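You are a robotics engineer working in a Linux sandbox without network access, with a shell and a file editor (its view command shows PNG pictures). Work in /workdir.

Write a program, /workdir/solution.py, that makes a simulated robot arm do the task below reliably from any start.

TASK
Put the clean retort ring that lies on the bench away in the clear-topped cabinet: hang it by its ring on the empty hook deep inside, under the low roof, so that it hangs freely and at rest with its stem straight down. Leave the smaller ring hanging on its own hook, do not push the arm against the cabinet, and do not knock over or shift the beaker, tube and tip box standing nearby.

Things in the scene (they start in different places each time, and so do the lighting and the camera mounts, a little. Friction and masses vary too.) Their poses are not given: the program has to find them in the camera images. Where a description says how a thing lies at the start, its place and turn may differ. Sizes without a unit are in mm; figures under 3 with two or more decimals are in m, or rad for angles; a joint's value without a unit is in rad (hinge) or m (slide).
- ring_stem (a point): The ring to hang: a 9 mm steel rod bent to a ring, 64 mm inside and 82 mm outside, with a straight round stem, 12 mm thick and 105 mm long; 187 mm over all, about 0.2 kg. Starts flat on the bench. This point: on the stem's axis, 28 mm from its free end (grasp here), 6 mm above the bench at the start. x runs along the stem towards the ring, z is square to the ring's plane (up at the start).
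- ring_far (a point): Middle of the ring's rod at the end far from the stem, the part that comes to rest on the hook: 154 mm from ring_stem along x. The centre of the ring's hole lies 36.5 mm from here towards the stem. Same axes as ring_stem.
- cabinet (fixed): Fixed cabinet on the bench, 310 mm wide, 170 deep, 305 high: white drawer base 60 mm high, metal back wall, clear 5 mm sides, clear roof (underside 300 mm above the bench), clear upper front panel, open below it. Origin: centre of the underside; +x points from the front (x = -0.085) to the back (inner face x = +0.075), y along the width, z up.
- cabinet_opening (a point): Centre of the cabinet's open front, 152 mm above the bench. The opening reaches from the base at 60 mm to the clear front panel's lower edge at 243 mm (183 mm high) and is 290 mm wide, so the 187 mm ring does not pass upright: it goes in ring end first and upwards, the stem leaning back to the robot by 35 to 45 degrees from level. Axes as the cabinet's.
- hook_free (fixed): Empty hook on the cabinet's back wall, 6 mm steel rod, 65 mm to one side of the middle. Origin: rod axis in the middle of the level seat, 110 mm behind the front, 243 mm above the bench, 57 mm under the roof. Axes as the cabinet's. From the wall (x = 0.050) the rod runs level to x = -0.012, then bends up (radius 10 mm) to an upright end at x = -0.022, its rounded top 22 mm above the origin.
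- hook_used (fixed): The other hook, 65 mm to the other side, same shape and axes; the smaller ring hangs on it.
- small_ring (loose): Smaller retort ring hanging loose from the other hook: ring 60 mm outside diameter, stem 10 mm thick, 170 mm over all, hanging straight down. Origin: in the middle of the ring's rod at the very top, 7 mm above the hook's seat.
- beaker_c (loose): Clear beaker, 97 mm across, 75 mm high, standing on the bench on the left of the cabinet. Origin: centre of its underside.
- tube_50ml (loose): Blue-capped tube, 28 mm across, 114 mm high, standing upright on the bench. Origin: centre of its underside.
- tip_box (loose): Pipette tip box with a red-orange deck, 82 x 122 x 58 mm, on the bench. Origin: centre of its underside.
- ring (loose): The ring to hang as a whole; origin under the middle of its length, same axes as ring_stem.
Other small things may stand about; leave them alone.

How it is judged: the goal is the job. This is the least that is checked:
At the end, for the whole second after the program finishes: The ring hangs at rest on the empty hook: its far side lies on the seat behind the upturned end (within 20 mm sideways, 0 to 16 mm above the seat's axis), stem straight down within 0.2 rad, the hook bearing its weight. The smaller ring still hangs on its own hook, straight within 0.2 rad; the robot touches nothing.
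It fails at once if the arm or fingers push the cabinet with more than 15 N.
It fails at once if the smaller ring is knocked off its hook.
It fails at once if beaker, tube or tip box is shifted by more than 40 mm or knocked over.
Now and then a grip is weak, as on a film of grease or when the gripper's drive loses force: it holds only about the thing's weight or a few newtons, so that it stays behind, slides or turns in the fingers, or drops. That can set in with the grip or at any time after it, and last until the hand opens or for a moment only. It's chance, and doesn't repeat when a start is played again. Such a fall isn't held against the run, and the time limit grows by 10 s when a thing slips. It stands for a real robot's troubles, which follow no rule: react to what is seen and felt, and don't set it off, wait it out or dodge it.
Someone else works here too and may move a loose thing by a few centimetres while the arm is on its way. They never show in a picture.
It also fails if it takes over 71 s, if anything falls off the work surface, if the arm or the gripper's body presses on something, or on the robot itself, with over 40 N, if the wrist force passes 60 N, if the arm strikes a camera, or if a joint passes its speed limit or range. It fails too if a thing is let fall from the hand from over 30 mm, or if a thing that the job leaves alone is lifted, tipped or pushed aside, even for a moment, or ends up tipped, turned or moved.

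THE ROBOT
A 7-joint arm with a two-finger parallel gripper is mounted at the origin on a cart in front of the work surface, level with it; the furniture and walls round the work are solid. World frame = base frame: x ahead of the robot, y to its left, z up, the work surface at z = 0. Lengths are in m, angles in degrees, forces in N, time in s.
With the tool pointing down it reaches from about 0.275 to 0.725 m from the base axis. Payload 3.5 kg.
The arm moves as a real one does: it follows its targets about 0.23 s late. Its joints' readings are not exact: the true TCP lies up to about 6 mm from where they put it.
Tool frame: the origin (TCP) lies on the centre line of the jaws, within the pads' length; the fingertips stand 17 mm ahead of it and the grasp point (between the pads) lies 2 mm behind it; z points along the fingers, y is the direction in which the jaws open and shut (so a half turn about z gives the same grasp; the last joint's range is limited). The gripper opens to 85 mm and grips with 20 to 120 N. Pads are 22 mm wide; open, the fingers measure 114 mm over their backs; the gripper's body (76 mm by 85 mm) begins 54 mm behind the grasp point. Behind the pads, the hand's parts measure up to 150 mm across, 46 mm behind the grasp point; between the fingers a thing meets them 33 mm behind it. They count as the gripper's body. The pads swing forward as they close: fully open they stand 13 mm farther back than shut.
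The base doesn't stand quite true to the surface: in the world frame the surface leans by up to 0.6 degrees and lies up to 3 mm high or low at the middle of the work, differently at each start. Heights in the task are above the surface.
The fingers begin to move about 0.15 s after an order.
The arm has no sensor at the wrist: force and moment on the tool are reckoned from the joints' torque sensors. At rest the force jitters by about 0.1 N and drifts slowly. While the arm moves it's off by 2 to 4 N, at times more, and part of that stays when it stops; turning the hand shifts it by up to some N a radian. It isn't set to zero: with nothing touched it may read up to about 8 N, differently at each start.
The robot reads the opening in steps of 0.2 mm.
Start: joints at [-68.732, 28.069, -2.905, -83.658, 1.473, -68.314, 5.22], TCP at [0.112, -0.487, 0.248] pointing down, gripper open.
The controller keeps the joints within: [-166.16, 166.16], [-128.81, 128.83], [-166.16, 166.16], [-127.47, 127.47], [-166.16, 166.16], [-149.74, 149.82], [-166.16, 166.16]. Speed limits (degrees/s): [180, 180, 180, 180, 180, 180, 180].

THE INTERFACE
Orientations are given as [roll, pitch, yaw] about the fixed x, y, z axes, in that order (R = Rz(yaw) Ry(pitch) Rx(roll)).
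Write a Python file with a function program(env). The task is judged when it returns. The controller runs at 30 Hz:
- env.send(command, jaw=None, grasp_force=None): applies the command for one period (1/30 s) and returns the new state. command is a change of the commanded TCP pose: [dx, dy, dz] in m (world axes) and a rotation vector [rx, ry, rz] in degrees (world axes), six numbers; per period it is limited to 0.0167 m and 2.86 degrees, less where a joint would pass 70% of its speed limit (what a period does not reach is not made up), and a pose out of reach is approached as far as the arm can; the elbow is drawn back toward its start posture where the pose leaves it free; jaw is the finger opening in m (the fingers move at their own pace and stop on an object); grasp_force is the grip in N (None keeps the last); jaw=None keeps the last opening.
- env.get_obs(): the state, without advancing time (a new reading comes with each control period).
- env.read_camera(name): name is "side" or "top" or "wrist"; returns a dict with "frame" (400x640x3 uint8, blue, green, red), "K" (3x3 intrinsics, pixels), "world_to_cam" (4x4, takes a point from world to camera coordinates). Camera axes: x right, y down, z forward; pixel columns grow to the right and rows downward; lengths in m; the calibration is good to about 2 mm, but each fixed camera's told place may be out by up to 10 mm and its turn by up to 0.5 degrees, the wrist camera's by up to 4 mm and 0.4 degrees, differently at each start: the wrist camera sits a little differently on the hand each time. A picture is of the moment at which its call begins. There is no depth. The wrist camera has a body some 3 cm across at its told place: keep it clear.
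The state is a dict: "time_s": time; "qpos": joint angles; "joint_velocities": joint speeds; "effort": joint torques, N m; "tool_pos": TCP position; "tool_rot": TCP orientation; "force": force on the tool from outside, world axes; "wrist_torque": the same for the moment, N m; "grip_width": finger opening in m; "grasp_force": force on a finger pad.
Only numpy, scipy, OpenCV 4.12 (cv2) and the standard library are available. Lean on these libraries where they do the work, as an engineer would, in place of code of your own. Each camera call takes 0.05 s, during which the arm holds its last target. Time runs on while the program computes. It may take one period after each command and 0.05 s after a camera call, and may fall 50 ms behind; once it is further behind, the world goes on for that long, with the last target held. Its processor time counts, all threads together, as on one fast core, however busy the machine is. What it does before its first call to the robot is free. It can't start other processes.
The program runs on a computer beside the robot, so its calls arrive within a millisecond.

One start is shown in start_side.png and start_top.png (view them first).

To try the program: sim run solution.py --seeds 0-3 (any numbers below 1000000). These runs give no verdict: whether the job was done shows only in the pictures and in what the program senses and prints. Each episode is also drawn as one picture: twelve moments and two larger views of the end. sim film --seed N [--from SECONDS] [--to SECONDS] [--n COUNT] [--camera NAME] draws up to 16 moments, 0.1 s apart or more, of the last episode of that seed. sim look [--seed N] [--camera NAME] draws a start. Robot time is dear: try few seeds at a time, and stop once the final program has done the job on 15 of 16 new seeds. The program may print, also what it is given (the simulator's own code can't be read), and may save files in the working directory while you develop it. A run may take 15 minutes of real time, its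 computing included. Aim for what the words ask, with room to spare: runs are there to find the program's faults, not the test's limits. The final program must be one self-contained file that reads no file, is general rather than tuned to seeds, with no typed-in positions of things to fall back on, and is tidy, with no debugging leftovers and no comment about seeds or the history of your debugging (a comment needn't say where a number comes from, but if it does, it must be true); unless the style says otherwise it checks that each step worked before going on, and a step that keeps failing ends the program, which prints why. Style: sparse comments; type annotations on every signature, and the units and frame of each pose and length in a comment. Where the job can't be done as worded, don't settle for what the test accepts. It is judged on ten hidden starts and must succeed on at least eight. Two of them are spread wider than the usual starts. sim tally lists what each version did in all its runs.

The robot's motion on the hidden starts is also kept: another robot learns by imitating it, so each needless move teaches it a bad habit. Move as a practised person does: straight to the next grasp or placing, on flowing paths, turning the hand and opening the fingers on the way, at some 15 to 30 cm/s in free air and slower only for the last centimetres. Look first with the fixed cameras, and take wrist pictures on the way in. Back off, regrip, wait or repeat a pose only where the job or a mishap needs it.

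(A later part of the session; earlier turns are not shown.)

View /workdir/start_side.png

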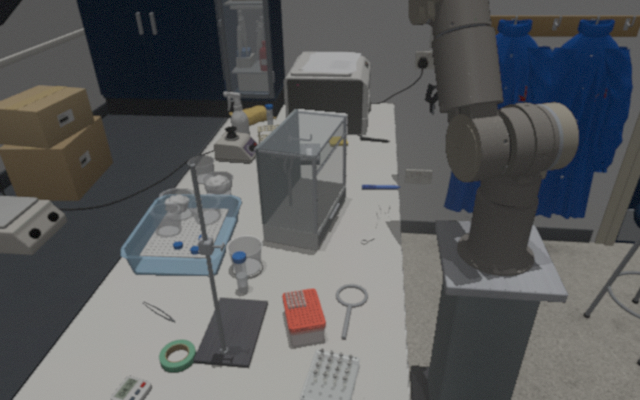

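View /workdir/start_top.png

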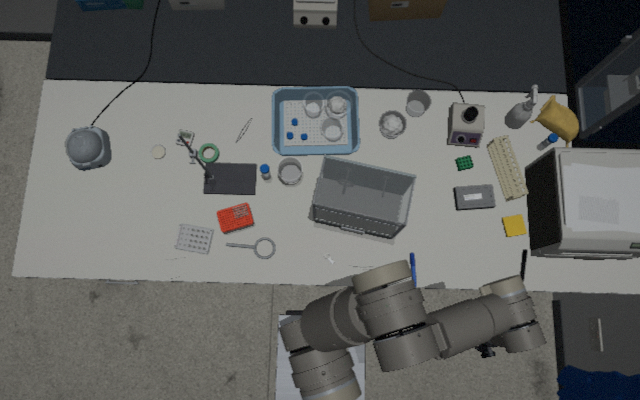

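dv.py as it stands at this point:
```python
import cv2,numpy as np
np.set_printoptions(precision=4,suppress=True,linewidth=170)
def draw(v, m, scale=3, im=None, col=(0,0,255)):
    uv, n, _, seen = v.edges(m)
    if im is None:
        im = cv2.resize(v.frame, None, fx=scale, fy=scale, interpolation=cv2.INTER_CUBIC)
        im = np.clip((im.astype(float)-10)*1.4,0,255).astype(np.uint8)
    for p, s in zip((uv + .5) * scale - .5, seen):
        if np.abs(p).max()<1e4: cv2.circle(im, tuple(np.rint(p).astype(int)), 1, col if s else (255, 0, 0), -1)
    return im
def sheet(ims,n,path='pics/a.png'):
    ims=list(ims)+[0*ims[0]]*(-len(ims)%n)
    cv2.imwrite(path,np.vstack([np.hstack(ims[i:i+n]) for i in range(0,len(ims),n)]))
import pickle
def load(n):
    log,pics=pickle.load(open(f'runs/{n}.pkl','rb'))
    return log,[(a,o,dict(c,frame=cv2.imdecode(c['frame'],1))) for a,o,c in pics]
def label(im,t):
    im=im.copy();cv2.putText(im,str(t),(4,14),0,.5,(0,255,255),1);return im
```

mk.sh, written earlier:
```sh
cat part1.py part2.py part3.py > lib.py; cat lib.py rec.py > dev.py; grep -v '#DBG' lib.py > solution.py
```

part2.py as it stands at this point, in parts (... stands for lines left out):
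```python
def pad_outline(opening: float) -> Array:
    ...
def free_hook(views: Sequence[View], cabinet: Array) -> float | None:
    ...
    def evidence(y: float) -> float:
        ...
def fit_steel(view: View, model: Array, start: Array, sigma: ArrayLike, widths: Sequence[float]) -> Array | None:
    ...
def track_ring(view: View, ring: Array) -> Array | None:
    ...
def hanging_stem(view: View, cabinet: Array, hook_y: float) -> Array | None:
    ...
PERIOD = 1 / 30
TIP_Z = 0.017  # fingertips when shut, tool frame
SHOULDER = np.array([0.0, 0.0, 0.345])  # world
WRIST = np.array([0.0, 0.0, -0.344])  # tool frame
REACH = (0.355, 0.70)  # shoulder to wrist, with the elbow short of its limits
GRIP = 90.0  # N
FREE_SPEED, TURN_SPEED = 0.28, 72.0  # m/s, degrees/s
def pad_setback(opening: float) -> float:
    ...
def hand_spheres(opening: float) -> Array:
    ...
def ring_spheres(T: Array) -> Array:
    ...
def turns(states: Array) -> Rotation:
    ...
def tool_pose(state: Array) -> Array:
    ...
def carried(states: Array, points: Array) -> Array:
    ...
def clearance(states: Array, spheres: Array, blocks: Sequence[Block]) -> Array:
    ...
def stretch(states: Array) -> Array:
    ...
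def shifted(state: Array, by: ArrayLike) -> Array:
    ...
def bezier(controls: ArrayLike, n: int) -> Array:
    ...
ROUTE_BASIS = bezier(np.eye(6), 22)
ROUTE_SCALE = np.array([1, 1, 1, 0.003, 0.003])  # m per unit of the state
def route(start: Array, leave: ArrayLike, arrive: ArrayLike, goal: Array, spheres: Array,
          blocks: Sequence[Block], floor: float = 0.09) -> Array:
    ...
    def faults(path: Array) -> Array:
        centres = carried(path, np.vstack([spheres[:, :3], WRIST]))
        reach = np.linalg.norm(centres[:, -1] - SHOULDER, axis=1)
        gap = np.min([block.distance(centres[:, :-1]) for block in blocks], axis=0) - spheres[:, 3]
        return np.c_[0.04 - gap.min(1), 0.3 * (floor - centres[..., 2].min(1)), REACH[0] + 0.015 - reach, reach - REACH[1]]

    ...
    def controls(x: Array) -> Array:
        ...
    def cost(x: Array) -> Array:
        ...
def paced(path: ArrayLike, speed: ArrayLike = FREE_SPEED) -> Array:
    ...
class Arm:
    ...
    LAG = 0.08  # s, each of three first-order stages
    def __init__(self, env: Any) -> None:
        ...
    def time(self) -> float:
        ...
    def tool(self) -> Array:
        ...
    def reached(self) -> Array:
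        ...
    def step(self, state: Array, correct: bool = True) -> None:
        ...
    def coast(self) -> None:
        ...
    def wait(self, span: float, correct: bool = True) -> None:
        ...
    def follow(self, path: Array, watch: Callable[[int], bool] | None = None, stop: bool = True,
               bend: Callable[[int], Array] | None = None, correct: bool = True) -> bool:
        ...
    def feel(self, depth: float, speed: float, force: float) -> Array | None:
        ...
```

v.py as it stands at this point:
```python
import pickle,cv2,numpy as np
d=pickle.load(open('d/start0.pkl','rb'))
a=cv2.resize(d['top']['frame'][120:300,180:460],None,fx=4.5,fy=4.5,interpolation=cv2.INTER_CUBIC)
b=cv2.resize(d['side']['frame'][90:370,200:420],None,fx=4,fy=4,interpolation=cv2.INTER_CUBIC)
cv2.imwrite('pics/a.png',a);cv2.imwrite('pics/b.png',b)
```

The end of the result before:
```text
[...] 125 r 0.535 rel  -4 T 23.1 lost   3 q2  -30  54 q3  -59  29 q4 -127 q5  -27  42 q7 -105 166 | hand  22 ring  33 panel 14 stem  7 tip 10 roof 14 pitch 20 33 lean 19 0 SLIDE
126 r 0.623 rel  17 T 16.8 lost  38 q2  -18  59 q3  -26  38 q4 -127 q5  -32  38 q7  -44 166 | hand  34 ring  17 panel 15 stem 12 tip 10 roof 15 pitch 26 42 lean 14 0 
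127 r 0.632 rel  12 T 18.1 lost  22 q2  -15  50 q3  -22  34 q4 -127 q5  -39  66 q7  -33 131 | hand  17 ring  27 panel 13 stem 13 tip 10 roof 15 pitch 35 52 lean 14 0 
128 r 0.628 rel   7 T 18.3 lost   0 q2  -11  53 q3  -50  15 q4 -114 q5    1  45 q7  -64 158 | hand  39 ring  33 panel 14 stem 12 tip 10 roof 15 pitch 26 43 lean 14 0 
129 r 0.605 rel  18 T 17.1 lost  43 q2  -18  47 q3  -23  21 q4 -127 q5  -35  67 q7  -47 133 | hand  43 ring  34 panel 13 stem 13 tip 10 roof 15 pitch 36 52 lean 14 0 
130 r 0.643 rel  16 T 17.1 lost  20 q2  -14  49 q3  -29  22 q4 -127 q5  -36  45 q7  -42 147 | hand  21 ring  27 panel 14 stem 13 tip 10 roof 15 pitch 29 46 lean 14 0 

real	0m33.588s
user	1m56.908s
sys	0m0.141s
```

```bash
cd /workdir; sed -i 's/REACH\[0\] + 0.015 - reach/REACH[0] + 0.07 - reach/' part2.py; sh mk.sh; OMP_NUM_THREADS=1 OPENBLAS_NUM_THREADS=1 python3 fake.py 1 131 > f.txt; awk '$9>0 || $17<-124' f.txt; awk '{print $7}' f.txt | sort -n | sed -n '1p;60p;$p'; sim run dev.py --seeds 21,7,20
```

```text
  1 r 0.628 rel  13 T 17.6 lost   2 q2  -13  50 q3  -18  40 q4 -127 q5  -41  66 q7  -35 133 | hand  38 ring  34 panel 13 stem 13 tip 10 roof 15 pitch 35 52 lean 14 0 
  3 r 0.623 rel  11 T 17.2 lost  21 q2  -15  48 q3  -19  31 q4 -127 q5  -37  66 q7  -31 164 | hand  49 ring  34 panel 13 stem 13 tip 10 roof 15 pitch 33 52 lean 14 0 
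  4 r 0.605 rel  12 T 16.7 lost   3 q2  -18  47 q3  -30  38 q4 -127 q5  -33  30 q7  -33 162 | hand  50 ring  33 panel 14 stem 10 tip 10 roof 15 pitch 23 40 lean 15 0 
  5 r 0.669 rel   6 T 17.3 lost  10 q2   -6  55 q3  -19  22 q4 -118 q5  -39  53 q7  -16 145 | hand  21 ring  14 panel 13 stem 13 tip 10 roof 15 pitch 37 52 lean 14 0 
  6 r 0.643 rel   6 T 17.3 lost   0 q2  -10  49 q3  -34  26 q4 -125 q5  -39  37 q7  -17 163 | hand  52 ring  35 panel 14 stem 13 tip 10 roof 15 pitch 28 46 lean 14 0 
  8 r 0.636 rel  11 T 17.0 lost   0 q2  -12  47 q3  -30  30 q4 -127 q5  -38  37 q7  -30 157 | hand  23 ring  34 panel 14 stem 13 tip 10 roof 15 pitch 27 44 lean 14 0 
 10 r 0.671 rel   5 T 17.2 lost   1 q2   -5  53 q3  -27  21 q4 -118 q5  -39  41 q7  -14 166 | hand  22 ring  34 panel 13 stem 13 tip 10 roof 15 pitch 33 52 lean 14 0 
 17 r 0.640 rel  12 T 17.0 lost  29 q2  -13  51 q3  -17  37 q4 -127 q5  -37  63 q7  -32 166 | hand  41 ring  35 panel 13 stem 13 tip 10 roof 15 pitch 37 52 lean 14 0 
 19 r 0.637 rel  -1 T 16.3 lost   3 q2  -11  51 q3  -24  29 q4 -121 q5  -39  38 q7    3 161 | hand  33 ring  28 panel 14 stem 13 tip 10 roof 15 pitch 29 47 lean 14 0 
 21 r 0.575 rel   6 T 16.4 lost   6 q2  -21  48 q3  -29  39 q4 -127 q5  -40  34 q7  -19 150 | hand  40 ring  34 panel 14 stem 10 tip 10 roof 15 pitch 24 40 lean 16 0 
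 22 r 0.596 rel  14 T 16.1 lost   5 q2  -16  47 q3  -29  39 q4 -127 q5  -37  29 q7  -38 160 | hand  52 ring  33 panel 14 stem  9 tip 10 roof 15 pitch 23 39 lean 16 0 
 27 r 0.662 rel  13 T 18.2 lost   0 q2   -7  48 q3  -20  26 q4 -126 q5  -40  59 q7  -33 132 | hand  19 ring  24 panel 13 stem 13 tip 10 roof 15 pitch 40 52 lean 14 0 
 28 r 0.554 rel  -8 T 20.5 lost   5 q2  -26  69 q3  -63  48 q4 -127 q5  -32  56 q7    2 166 | hand  22 ring  34 panel 13 stem 10 tip 10 roof 15 pitch 23 39 lean 18 0 SLIDE
 29 r 0.580 rel  -2 T 16.9 lost   0 q2  -21  49 q3  -34  38 q4 -127 q5  -50  29 q7    2 160 | hand  18 ring  25 panel 14 stem  9 tip 10 roof 15 pitch 22 38 lean 16 0 
 30 r 0.647 rel  14 T 17.5 lost   0 q2   -9  47 q3  -30  29 q4 -127 q5  -41  45 q7  -37 147 | hand  36 ring  33 panel 14 stem 13 tip 10 roof 15 pitch 29 47 lean 14 0 
 32 r 0.624 rel  -2 T 16.2 lost   0 q2  -13  47 q3  -47  31 q4 -125 q5  -40  43 q7    4 166 | hand  14 ring  33 panel 14 stem 13 tip 10 roof 15 pitch 28 45 lean 14 0 
 33 r 0.572 rel  -2 T 16.3 lost   0 q2  -22  48 q3  -34  36 q4 -127 q5  -44  28 q7    2 161 | hand  63 ring  33 panel 14 stem  8 tip 10 roof 15 pitch 22 38 lean 17 0 
 37 r 0.597 rel  13 T 17.1 lost   0 q2  -15  47 q3  -26  33 q4 -127 q5  -41  55 q7  -37 128 | hand  37 ring  34 panel 14 stem 13 tip 10 roof 15 pitch 30 47 lean 14 0 
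 38 r 0.554 rel  10 T 16.0 lost  16 q2  -24  73 q3  -47  42 q4 -127 q5  -33  42 q7  -29 166 | hand  37 ring  34 panel 13 stem  7 tip 10 roof 14 pitch 20 35 lean 19 0 
 39 r 0.632 rel   5 T 17.5 lost   0 q2  -11  48 q3  -30  25 q4 -125 q5  -39  53 q7  -15 141 | hand  40 ring  34 panel 14 stem 13 tip 10 roof 15 pitch 30 49 lean 14 0 
 53 r 0.610 rel  18 T 18.8 lost   0 q2  -13  49 q3  -29  33 q4 -125 q5  -37  67 q7  -46 120 | hand  33 ring  33 panel 13 stem 13 tip 10 roof 15 pitch 37 52 lean 14 0 
 57 r 0.586 rel   4 T 16.7 lost   0 q2  -19  48 q3  -33  35 q4 -127 q5  -46  35 q7  -11 149 | hand  36 ring  33 panel 14 stem 10 tip 10 roof 15 pitch 24 40 lean 15 0 
 58 r 0.604 rel  -2 T 16.6 lost   0 q2  -17  47 q3  -49  29 q4 -127 q5  -39  43 q7    3 166 | hand  43 ring  34 panel 15 stem 11 tip 10 roof 15 pitch 25 42 lean 14 0 
 59 r 0.643 rel  12 T 17.0 lost   7 q2  -10  47 q3  -19  28 q4 -127 q5  -39  63 q7  -32 132 | hand  40 ring  33 panel 13 stem 13 tip 10 roof 15 pitch 37 52 lean 14 0 
 60 r 0.669 rel  13 T 16.8 lost  31 q2   -7  51 q3  -19  29 q4 -123 q5  -38  47 q7  -33 162 | hand  44 ring  35 panel 13 stem 13 tip 10 roof 15 pitch 32 51 lean 14 0 
 61 r 0.663 rel   9 T 17.0 lost   3 q2   -7  45 q3  -19  25 q4 -127 q5  -38  58 q7  -23 139 | hand  65 ring  34 panel 13 stem 13 tip 10 roof 15 pitch 38 52 lean 14 0 
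 63 r 0.607 rel  11 T 16.9 lost   0 q2  -15  44 q3  -26  34 q4 -127 q5  -41  54 q7  -31 136 | hand  37 ring  34 panel 14 stem 13 tip 10 roof 15 pitch 30 47 lean 14 0 
 64 r 0.636 rel   9 T 16.2 lost  12 q2  -14  46 q3  -27  28 q4 -127 q5  -35  34 q7  -24 165 | hand  76 ring  34 panel 14 stem 13 tip 10 roof 15 pitch 27 45 lean 14 0 
 65 r 0.619 rel  -3 T 17.2 lost   3 q2  -15  61 q3  -38  43 q4 -126 q5  -32  36 q7    4 166 | hand  95 ring  26 panel 15 stem 12 tip 10 roof 15 pitch 26 43 lean 14 0 
 66 r 0.584 rel   6 T 16.2 lost   1 q2  -20  61 q3  -38  52 q4 -122 q5  -28  28 q7  -20 166 | hand  15 ring  31 panel 14 stem  8 tip 10 roof 15 pitch 21 38 lean 17 0.006 
 67 r 0.596 rel   9 T 16.2 lost   0 q2  -17  47 q3  -25  37 q4 -127 q5  -35  45 q7  -26 158 | hand  56 ring  34 panel 14 stem 13 tip 10 roof 15 pitch 27 44 lean 14 0 
 68 r 0.623 rel  11 T 16.6 lost   0 q2  -13  48 q3  -33  31 q4 -127 q5  -42  35 q7  -30 157 | hand  25 ring  34 panel 15 stem 11 tip 10 roof 15 pitch 25 42 lean 14 0 
 69 r 0.610 rel   7 T 16.9 lost   4 q2  -16  50 q3  -25  32 q4 -127 q5  -43  45 q7  -20 146 | hand  18 ring  33 panel 14 stem 13 tip 10 roof 15 pitch 28 45 lean 14 0 
 72 r 0.629 rel   3 T 16.2 lost  11 q2  -13  58 q3  -39  39 q4 -124 q5  -36  36 q7   -7 166 | hand  48 ring  22 panel 14 stem 13 tip 10 roof 15 pitch 27 45 lean 14 0 
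 73 r 0.622 rel  18 T 18.0 lost   0 q2  -12  46 q3  -22  34 q4 -127 q5  -44  64 q7  -46 121 | hand  37 ring  33 panel 13 stem 13 tip 10 roof 15 pitch 39 52 lean 14 0 
 74 r 0.624 rel   4 T 15.9 lost   5 q2  -14  46 q3  -37  28 q4 -127 q5  -37  34 q7  -11 166 | hand  56 ring  35 panel 14 stem 12 tip 10 roof 15 pitch 26 43 lean 14 0 
 75 r 0.624 rel  13 T 17.8 lost  27 q2  -17  65 q3  -35  46 q4 -127 q5  -32  68 q7  -35 166 | hand  40 ring  34 panel 13 stem 13 tip 10 roof 15 pitch 35 52 lean 14 0 
 78 r 0.619 rel  14 T 16.4 lost   6 q2  -14  50 q3  -28  32 q4 -127 q5  -41  34 q7  -39 156 | hand  39 ring  33 panel 15 stem 11 tip 10 roof 15 pitch 25 41 lean 14 0 
 83 r 0.680 rel   5 T 17.5 lost   3 q2   -5  48 q3  -20  21 q4 -122 q5  -37  50 q7  -14 152 | hand  94 ring  34 panel 13 stem 13 tip 10 roof 15 pitch 39 52 lean 14 0 
 85 r 0.689 rel  10 T 16.9 lost   3 q2   -2  51 q3  -16  11 q4 -117 q5  -43  52 q7  -24 140 | hand  37 ring  33 panel 13 stem 13 tip 10 roof 15 pitch 40 52 lean 14 0 
 87 r 0.667 rel  10 T 17.4 lost  14 q2   -6  54 q3  -16  26 q4 -120 q5  -40  57 q7  -27 138 | hand  17 ring  30 panel 13 stem 13 tip 10 roof 15 pitch 39 52 lean 14 0 
 88 r 0.610 rel   0 T 15.7 lost   3 q2  -16  47 q3  -45  35 q4 -127 q5  -36  38 q7   -1 166 | hand  40 ring  33 panel 15 stem 11 tip 10 roof 15 pitch 25 42 lean 14 0 
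 90 r 0.618 rel   9 T 17.2 lost   0 q2  -13  49 q3  -37  29 q4 -127 q5  -40  34 q7  -25 158 | hand  39 ring  34 panel 15 stem 11 tip 10 roof 15 pitch 24 41 lean 14 0 
 91 r 0.641 rel  -1 T 21.4 lost   1 q2  -11  65 q3  -26  33 q4 -120 q5  -38  40 q7    4 166 | hand  28 ring  35 panel 14 stem 13 tip 10 roof 15 pitch 29 48 lean 14 0 SLIDE
 92 r 0.674 rel   9 T 16.8 lost  15 q2   -6  47 q3  -24  25 q4 -124 q5  -37  44 q7  -24 160 | hand  76 ring  34 panel 13 stem 13 tip 10 roof 15 pitch 33 52 lean 14 0 
 93 r 0.576 rel  10 T 20.2 lost   1 q2  -20  51 q3  -26  52 q4 -126 q5  -30  39 q7  -29 165 | hand  33 ring  35 panel 14 stem 12 tip 10 roof 15 pitch 26 42 lean 16 0 SLIDE
 96 r 0.611 rel  -2 T 16.0 lost   2 q2  -16  49 q3  -48  42 q4 -127 q5  -35  42 q7    3 166 | hand  63 ring  35 panel 15 stem 12 tip 10 roof 15 pitch 26 43 lean 14 0 
 98 r 0.601 rel   6 T 16.4 lost   0 q2  -16  47 q3  -35  32 q4 -127 q5  -46  30 q7  -19 166 | hand  29 ring  33 panel 15 stem  9 tip 10 roof 15 pitch 23 40 lean 15 0 
 99 r 0.652 rel  13 T 17.4 lost  21 q2  -10  50 q3  -13  38 q4 -126 q5  -39  60 q7  -35 137 | hand  37 ring  34 panel 13 stem 13 tip 10 roof 15 pitch 39 52 lean 14 0 
105 r 0.655 rel  10 T 18.0 lost   0 q2   -8  48 q3  -25  22 q4 -125 q5  -38  62 q7  -26 135 | hand  23 ring  33 panel 13 stem 13 tip 10 roof 15 pitch 38 52 lean 14 0 
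106 r 0.631 rel   5 T 16.6 lost   0 q2  -12  52 q3  -34  27 q4 -127 q5  -52  34 q7  -13 166 | hand   9 ring  33 panel 14 stem 13 tip 10 roof 15 pitch 27 44 lean 14 0.012 
108 r 0.624 rel   8 T 16.2 lost   0 q2  -12  48 q3  -31  31 q4 -127 q5  -42  32 q7  -23 164 | hand  39 ring  33 panel 15 stem 11 tip 10 roof 15 pitch 25 42 lean 14 0 
110 r 0.585 rel   6 T 16.1 lost   6 q2  -19  63 q3  -38  37 q4 -127 q5  -39  28 q7  -20 166 | hand  52 ring  17 panel 14 stem  8 tip 10 roof 15 pitch 22 38 lean 16 0 
111 r 0.587 rel  -7 T 15.9 lost   0 q2  -19  52 q3  -38  44 q4 -126 q5  -38  29 q7    4 166 | hand  39 ring  34 panel 14 stem  8 tip 10 roof 15 pitch 22 38 lean 16 0 
112 r 0.547 rel  -3 T 16.4 lost   0 q2  -26  49 q3  -55  34 q4 -127 q5  -53  45 q7    2 166 | hand  38 ring  32 panel 13 stem  7 tip 10 roof 14 pitch 21 37 lean 19 0 
115 r 0.615 rel   4 T 16.4 lost   0 q2  -15  45 q3  -28  29 q4 -127 q5  -37  41 q7  -11 149 | hand  52 ring  33 panel 14 stem 13 tip 10 roof 15 pitch 27 44 lean 14 0 
116 r 0.637 rel   3 T 16.6 lost   0 q2  -11  50 q3  -35  25 q4 -127 q5  -50  39 q7   -9 166 | hand  14 ring  33 panel 11 stem 13 tip 10 roof 15 pitch 32 52 lean 19 0 
117 r 0.608 rel   6 T 16.5 lost   1 q2  -16  48 q3  -27  31 q4 -127 q5  -40  44 q7  -19 149 | hand  59 ring  34 panel 14 stem 13 tip 10 roof 15 pitch 28 45 lean 14 0 
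120 r 0.608 rel   9 T 16.5 lost   1 q2  -15  49 q3  -31  31 q4 -127 q5  -45  30 q7  -26 164 | hand  37 ring  33 panel 15 stem 10 tip 10 roof 15 pitch 23 40 lean 15 0 
123 r 0.612 rel   1 T 16.4 lost   7 q2  -16  63 q3  -37  45 q4 -126 q5  -34  38 q7   -2 166 | hand  51 ring  35 panel 15 stem 12 tip 10 roof 15 pitch 25 42 lean 14 0 
124 r 0.620 rel   7 T 16.1 lost   1 q2  -15  49 q3  -32  35 q4 -127 q5  -39  32 q7  -21 166 | hand  40 ring  35 panel 15 stem 11 tip 10 roof 15 pitch 25 42 lean 14 0 
125 r 0.535 rel  -4 T 23.4 lost   2 q2  -30  53 q3  -54  28 q4 -127 q5  -28  38 q7 -105 166 | hand  22 ring  34 panel 14 stem  7 tip 10 roof 14 pitch 20 33 lean 19 0 SLIDE
126 r 0.623 rel  17 T 16.7 lost  39 q2  -17  59 q3  -26  37 q4 -127 q5  -36  38 q7  -44 166 | hand  34 ring  17 panel 15 stem 12 tip 10 roof 15 pitch 26 42 lean 14 0 
127 r 0.632 rel  12 T 17.9 lost  11 q2  -15  50 q3  -21  46 q4 -125 q5  -44  66 q7  -33 131 | hand  17 ring  27 panel 13 stem 13 tip 10 roof 15 pitch 35 52 lean 14 0 
129 r 0.605 rel  18 T 17.4 lost   3 q2  -15  44 q3  -19  38 q4 -127 q5  -33  67 q7  -47 144 | hand  40 ring  34 panel 13 stem 13 tip 10 roof 15 pitch 36 52 lean 14 0 
130 r 0.643 rel  16 T 17.1 lost   1 q2  -13  47 q3  -26  32 q4 -127 q5  -33  45 q7  -42 151 | hand  21 ring  27 panel 14 stem 13 tip 10 roof 15 pitch 28 46 lean 14 0 
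15.7
17.5
24.3
seed 21: ran (20.8 s, 0.62 s of it while the program computed)
  peaks (forces smoothed over 0.04 s; joint_speed as a share of its limit): {'wrist_N': 19.49, 'joint_speed': 0.62}
  printed:
    ring scores [1.22 1.19 0.36 0.35 0.29] 0
    mount [0. 0. 0.] 0.49 cab [ 0.5633 -0.1822  0.0111] -8.9 [0.93 0.93 0.94]
    hook evidence 0.49955981474320516 0.057190861258475195
      track 4.07 h 0.268 None
      track 4.42 h 0.207 (array([4.2, 2.2, 0. ]), -2.1)
      track 4.77 h 0.154 (array([-0.8, -0.9, -0. ]), 0.2)
      track 5.12 h 0.100 (array([ 0.1, -0.4,  0. ]), 0.4)
      track 5.47 h 0.051 (array([ 0.1, -0.7, -0. ]), -0.3)
      track 5.82 h 0.023 (array([ 0.1, -0.1, -0. ]), 0.1)
    touch 6.83 [-0.0001  0.0001 -0.    ] Grasp(spot=(-0.0033618631213938772, 0.0), lean=14.361863121393876, opening=0.034, aside=0, hangs=True) [  28.   47.    2. -102.  -24.  -38.  132.]
    grip 0.007968 88.19526973705251 [-2.196   0.8782 -1.2978]
    held [-0.0003 -0.0014  0.    ]
    seat 14.38 -0.008053390980559716 -29.858732428714447 [ -26.   23.   -3. -114.   38.  -18.  126.]
      hang 16.48 [ 0.0121 -0.0647  0.2502] [303.7651 302.5688]
      hang 16.63 [ 0.0283 -0.0674  0.2507] [300.0224 313.6735]
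      hang 16.78 [ 0.0219 -0.0685  0.2505] [298.7566 309.7168]
      hang 16.93 [ 0.0084 -0.0655  0.2501] [301.8382 300.3441]
      hang 17.08 [ 0.0113 -0.0653  0.2502] [303.2984 302.0693]
      hang 17.23 [ 0.0234 -0.0664  0.2506] [301.3502 309.955 ]
      hang 17.38 [ 0.0221 -0.067   0.2505] [300.3777 308.9442]
      hang 17.53 [ 0.0125 -0.0661  0.2502] [301.6672 302.5012]
      hang 17.68 [ 0.0122 -0.0658  0.2502] [302.4395 302.32  ]
      hang 17.83 [ 0.0192 -0.0662  0.2504] [301.5902 306.9836]
      hang 17.98 [ 0.0201 -0.0667  0.2505] [301.1488 307.5924]
      hang 18.13 [ 0.0158 -0.0662  0.2503] [301.5869 304.6931]
      hang 18.28 [ 0.0147 -0.0661  0.2503] [301.7977 303.9734]
      hang 18.43 [ 0.0165 -0.0661  0.2504] [301.6019 305.1396]
      hang 18.58 [ 0.017  -0.0662  0.2504] [301.544  305.4856]
      hang 18.73 [ 0.0169 -0.0662  0.2504] [301.5583 305.4187]
      hang 18.88 [ 0.0169 -0.066   0.2504] [301.5664 305.4309]
      hang 19.03 [ 0.0169 -0.0661  0.2504] [301.5485 305.4285]
      hang 19.18 [ 0.0169 -0.0663  0.2504] [301.5517 305.4313]
    the ring hangs at rest on its hook
    saved 1
seed 7: ran (27.8 s, 0.78 s of it while the program computed)
  peaks (forces smoothed over 0.04 s; joint_speed as a share of its limit): {'wrist_N': 21.1, 'joint_speed': 0.34}
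  printed:
    ring scores [1.07 0.97 0.27 0.26 0.24] 0
    mount [ 0.0004 -0.0022 -0.0021] 0.62 cab [ 0.5509 -0.2552  0.005 ] -16.4 [0.79 0.8  0.8 ]
    hook evidence 0.46845586729001076 0.0613202540902334
      track 4.09 h 0.251 (array([ 5.9,  2.5, -1.2]), 0.8)
      track 4.44 h 0.203 (array([-0.1,  0.3, -0.5]), -0.0)
      track 4.79 h 0.157 (array([-0.3,  0.1,  0.4]), 0.1)
      track 5.14 h 0.107 (array([-0.4,  0.1,  0.2]), 0.0)
      track 5.49 h 0.056 (array([-0.5,  0.1,  0.3]), 0.1)
      track 5.85 h 0.034 (array([-0.2,  0. ,  0.2]), 0.1)
      track 6.20 h 0.021 (array([-0.2,  0. ,  0.1]), 0.0)
    touch 7.02 [ 0.     -0.      0.0022] Grasp(spot=(np.float64(0.1175), 0.0365), lean=10.0, opening=0.028, aside=0.0, hangs=False) [  11.   44.    7. -100.    7.  -31.  -65.]
    grip 0.005312 84.73754451036788 [-3.1773 -4.7681  0.5508]
      track 9.15 h 0.046 (array([-5. , -1. , -3.1]), 1.7)
      track 9.50 h 0.078 (array([1.1, 0.4, 1.5]), -0.2)
      track 9.85 h 0.056 (array([0.2, 0.6, 0. ]), 0.1)
      track 10.20 h 0.024 (array([-0. , -0.1,  0. ]), -0.3)
    touch 11.15 [-0.      0.      0.0009] Grasp(spot=(-0.003000000000000001, 0.0), lean=14.0, opening=0.034, aside=0, hangs=True) [ 22.  49.   6. -88.  11. -35. -60.]
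    grip 0.007968 89.11304415900474 [ 0.1216 -7.124   3.5141]
    held [ 0.0003 -0.0002  0.    ]
    stub not seen 18.1167
    seat 20.83 -0.00325377969234184 -32.46626176615871 [ -35.   25.   -3. -113.   48.  -17.  116.]
      hang 22.93 [ 0.0126 -0.064   0.2502] [305.8405 290.8825]
      hang 23.08 [ 0.0352 -0.0644  0.2509] [307.0627 305.3574]
      hang 23.23 [ 0.0349 -0.0643  0.2509] [307.2248 305.1864]
      hang 23.38 [ 0.0148 -0.0636  0.2503] [306.1627 292.3735]
      hang 23.53 [ 0.0127 -0.0639  0.2502] [305.8303 290.945 ]
      hang 23.68 [ 0.0291 -0.0643  0.2507] [306.7109 301.5235]
      hang 23.83 [ 0.0335 -0.0642  0.2508] [307.0067 304.2525]
      hang 23.98 [ 0.0194 -0.064   0.2504] [306.3517 295.3438]
      hang 24.13 [ 0.0147 -0.0637  0.2503] [305.9693 292.2229]
      hang 24.28 [ 0.0245 -0.064   0.2506] [306.5256 298.5854]
      hang 24.43 [ 0.0302 -0.0642  0.2507] [306.8296 302.1974]
      hang 24.58 [ 0.0227 -0.0639  0.2505] [306.4673 297.4169]
      hang 24.73 [ 0.018  -0.0639  0.2504] [306.1839 294.3504]
      hang 24.88 [ 0.0221 -0.064   0.2505] [306.4145 297.0513]
      hang 25.03 [ 0.0261 -0.0639  0.2506] [306.6527 299.5933]
      hang 25.18 [ 0.0241 -0.0641  0.2506] [306.5486 298.3147]
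      hang 25.33 [ 0.0217 -0.0639  0.2505] [306.4033 296.8067]
      hang 25.48 [ 0.022  -0.064   0.2505] [306.4095 296.969 ]
      hang 25.63 [ 0.0221 -0.0639  0.2505] [306.4045 297.0459]
      hang 25.78 [ 0.0221 -0.064   0.2505] [306.408  297.0434]
      hang 25.93 [ 0.0221 -0.064   0.2505] [306.4122 297.034 ]
      hang 26.08 [ 0.0221 -0.064   0.2505] [306.4084 297.0427]
    the ring hangs at rest on its hook
    saved 3
seed 20: ran (23.68 s, 0.6 s of it while the program computed)
  peaks (forces smoothed over 0.04 s; joint_speed as a share of its limit): {'wrist_N': 17.99, 'joint_speed': 0.38}; upsets: ['ring was moved 26 mm at 4.7 s']
  printed:
    ring scores [0.75 0.75 0.38 0.38 0.31] 1
    mount [-0.0011 -0.0011 -0.0025] 0.85 cab [ 0.5574 -0.2347  0.0074] -6.7 [0.83 0.86 0.85]
    hook evidence 0.09173328631228202 0.7326534860008642
      track 4.62 h 0.231 (array([-9.1, -2.7,  0.7]), -0.7)
      track 4.97 h 0.196 (array([-21.5,  16.6,  -0.3]), -0.0)
      track 5.32 h 0.165 (array([-0.5,  0.8,  0.7]), -0.1)
      track 5.67 h 0.132 (array([-0.7,  0.9, -0. ]), -0.2)
      track 6.02 h 0.098 (array([-0.7,  0.5, -0. ]), 0.3)
      track 6.37 h 0.053 (array([-0.3,  0.1, -0. ]), -0.1)
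      track 6.72 h 0.024 (array([-0.1,  0. , -0. ]), 0.0)
    touch 8.10 [ 0.0001 -0.     -0.0047] Grasp(spot=(-0.004657792059226468, 0.0), lean=15.657792059226468, opening=0.034, aside=0, hangs=True) [  23.   45.   10.  -98.   10.  -45. -122.]
    grip 0.007968 88.8981194147936 [ 12.295  -10.6304   1.2104]
    held [ 0.0005 -0.      0.    ]
    seat 17.87 -0.005386815746003059 -24.96198432240163 [  -2.   26.  -18. -111.   34.  -22.  140.]
      hang 19.97 [0.0229 0.0648 0.2505] [303.5385 326.4148]
      hang 20.12 [0.0203 0.0669 0.2505] [306.8357 324.4981]
      hang 20.27 [0.0314 0.0663 0.2507] [306.4759 332.1897]
      hang 20.42 [0.0216 0.0655 0.2505] [304.4198 325.3634]
      hang 20.57 [0.0231 0.0653 0.2505] [304.1884 326.3996]
      hang 20.72 [0.0305 0.0657 0.2507] [305.5292 331.5144]
      hang 20.87 [0.0304 0.0658 0.2507] [305.7302 331.475 ]
      hang 21.02 [0.0255 0.0656 0.2506] [304.9449 328.0707]
      hang 21.17 [0.0249 0.0657 0.2506] [304.7243 327.612 ]
      hang 21.32 [0.0269 0.0657 0.2506] [305.1047 329.0499]
      hang 21.47 [0.0275 0.0657 0.2506] [305.1999 329.3986]
      hang 21.62 [0.0274 0.0657 0.2506] [305.1859 329.3286]
      hang 21.77 [0.0274 0.0657 0.2506] [305.1763 329.3516]
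      hang 21.92 [0.0274 0.0656 0.2506] [305.1857 329.3572]
      hang 22.07 [0.0274 0.0657 0.2506] [305.1801 329.3494]
    the ring hangs at rest on its hook
    saved 2
seed 7 drawn, picture: /workdir/pics/film_15_7.png
seed 20 drawn, picture: /workdir/pics/film_15_20.png
seed 21 drawn, picture: /workdir/pics/film_15_21.png
3 run
```

View /workdir/pics/film_15_7.png

```bash
cd /workdir; sim tally | tail -2; cat > t11.py <<'E'
from lib import *
from dv import *
import sys
ims=[];i2=[]
for n in (1,2,3):
    log,pics=load(n)
    W=[(c,pose(o['tool_pos'],'xyz',o['tool_rot']),o['grip_width'],o['time_s']) for a,o,c in pics if a=='wrist']
    picture,tool,opening,_=W[2]
    pads=View(np.mean([w[0]['frame'] for w in W[:3]],0),picture['K'],picture['world_to_cam']@tool)
    m=fit([pads],pad_outline(opening),'light',pose(),np.repeat([.004,1e-4],3),(10,8,6,4,3,2,1.5,1,1));print(m[:3,3],opening)
    pads.frame=(255*(pads.frame/255)**.6).astype(np.uint8)
    ims.append(draw(pads,moved(m,pad_outline(opening)),5)[1150:1600,1000:1900])
    H=[w for w in W if w[2]<.012]
    i2+= [label(w[0]['frame'],round(w[3],2)) for w in H[-3:]]
    T=np.array([l[0]['time_s'] for l in log]);P=np.array([l[0]['tool_pos'] for l in log]);v=np.linalg.norm(np.diff(P,axis=0),axis=1)/np.diff(T)
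    print((np.interp(np.arange(.5,T[-1]-4,.2),T[1:],v)*100).round().astype(int).tolist())
    print([(round(t,1),round(d,2)) for t,d in zip(T[1:],np.diff(T)) if d>.09])
sheet(ims,2);sheet(i2,3,'pics/b.png')
E
python3 t11.py
```

View /workdir/pics/a.png

View /workdir/pics/b.png

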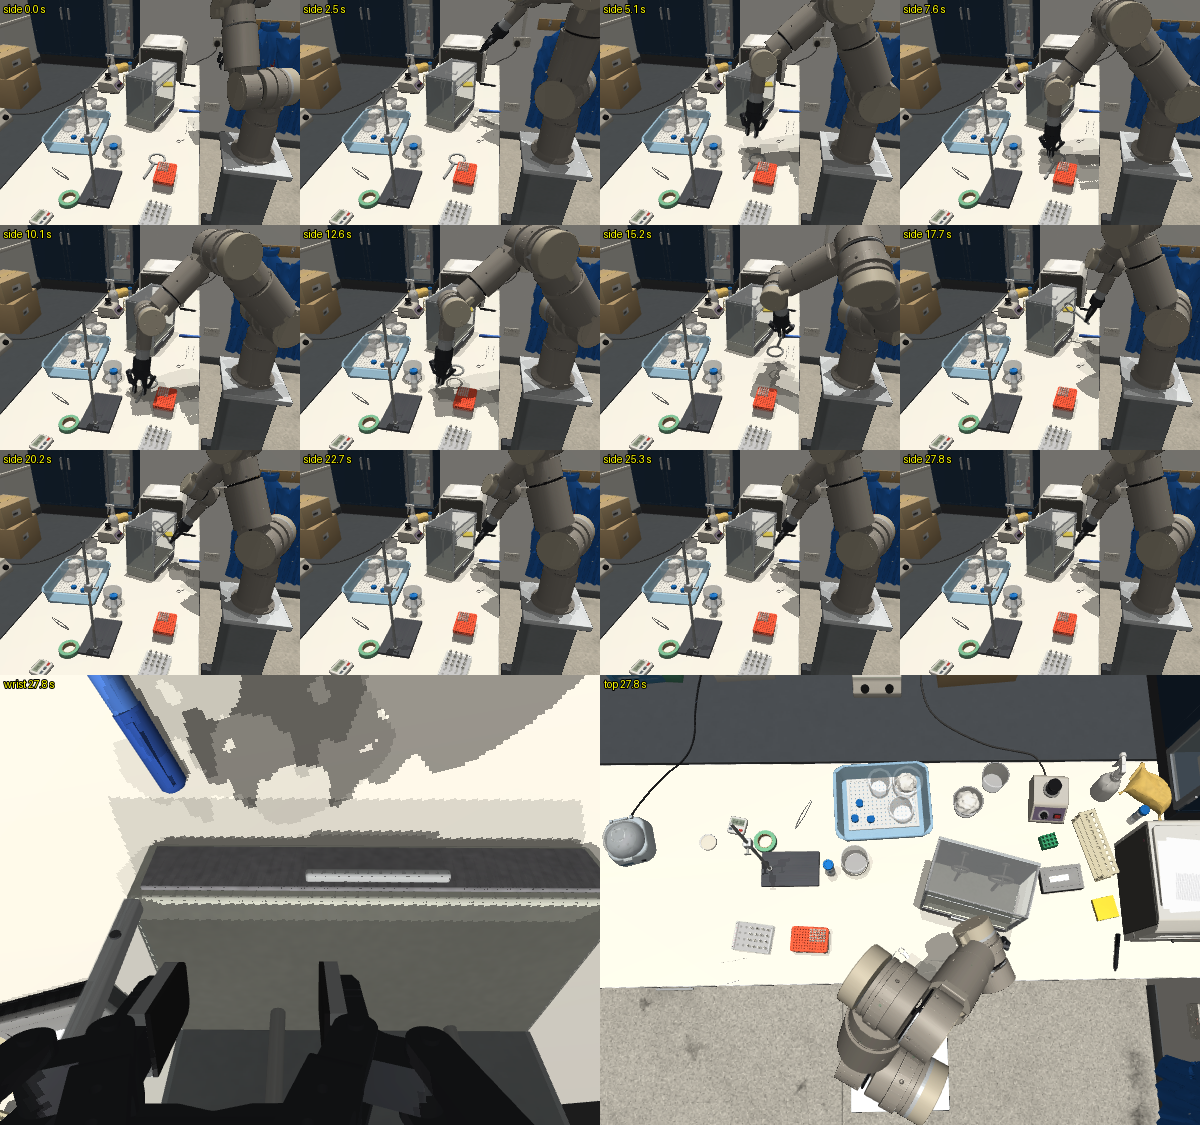

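```text
version 6, dev.py: 3 runs, on seeds 7,20-21; peak wrist force 21 N, highest fall 4 mm, largest shift of a thing to be left alone 0 mm
The program as it stands hasn't run.
[-0.0001 -0.0011 -0.0019] 0.049965999999999997
[0, 4, 16, 23, 24, 23, 24, 24, 24, 24, 24, 21, 19, 16, 19, 21, 22, 23, 24, 20, 22, 19, 19, 19, 13, 11, 6, 6, 2, 2, 1, 1, 0, 1, 0, 0, 2, 13, 18, 16, 21, 22, 22, 17, 20, 20, 17, 13, 11, 10, 11, 10, 10, 10, 9, 8, 7, 9, 6, 5, 4, 4, 5, 4, 3, 1, 1, 2, 2, 1, 1, 1, 1, 4]
[]
[-0.0011 -0.0011 -0.0025] 0.049965999999999997
[0, 6, 17, 21, 23, 23, 23, 22, 24, 22, 19, 20, 18, 19, 20, 19, 19, 18, 19, 20, 22, 19, 15, 16, 17, 14, 18, 14, 18, 12, 9, 6, 4, 2, 2, 1, 1, 1, 1, 3, 0, 1, 1, 9, 16, 10, 9, 9, 9, 9, 9, 10, 10, 10, 9, 10, 10, 10, 9, 10, 11, 12, 11, 12, 12, 12, 9, 10, 10, 9, 8, 11, 10, 10, 7, 8, 7, 7, 5, 4, 4, 5, 3, 1, 2, 2, 1, 1]
[]
[ 0.0004 -0.0022 -0.0021] 0.049965999999999997
[0, 5, 17, 23, 23, 23, 24, 23, 23, 24, 20, 18, 16, 20, 21, 22, 22, 22, 23, 18, 22, 18, 21, 19, 16, 12, 6, 1, 5, 5, 1, 2, 1, 0, 1, 1, 2, 5, 8, 5, 1, 1, 10, 15, 11, 19, 19, 25, 7, 5, 2, 2, 1, 1, 1, 1, 0, 2, 6, 16, 14, 11, 13, 13, 13, 11, 13, 14, 14, 11, 15, 16, 16, 14, 17, 15, 16, 11, 14, 13, 12, 8, 9, 11, 10, 8, 10, 9, 10, 7, 5, 7, 6, 4, 4, 4, 4, 3, 2, 1, 1, 2, 1, 3, 1, 3, 7, 6]
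[(np.float64(5.6), np.float64(0.16))]
```

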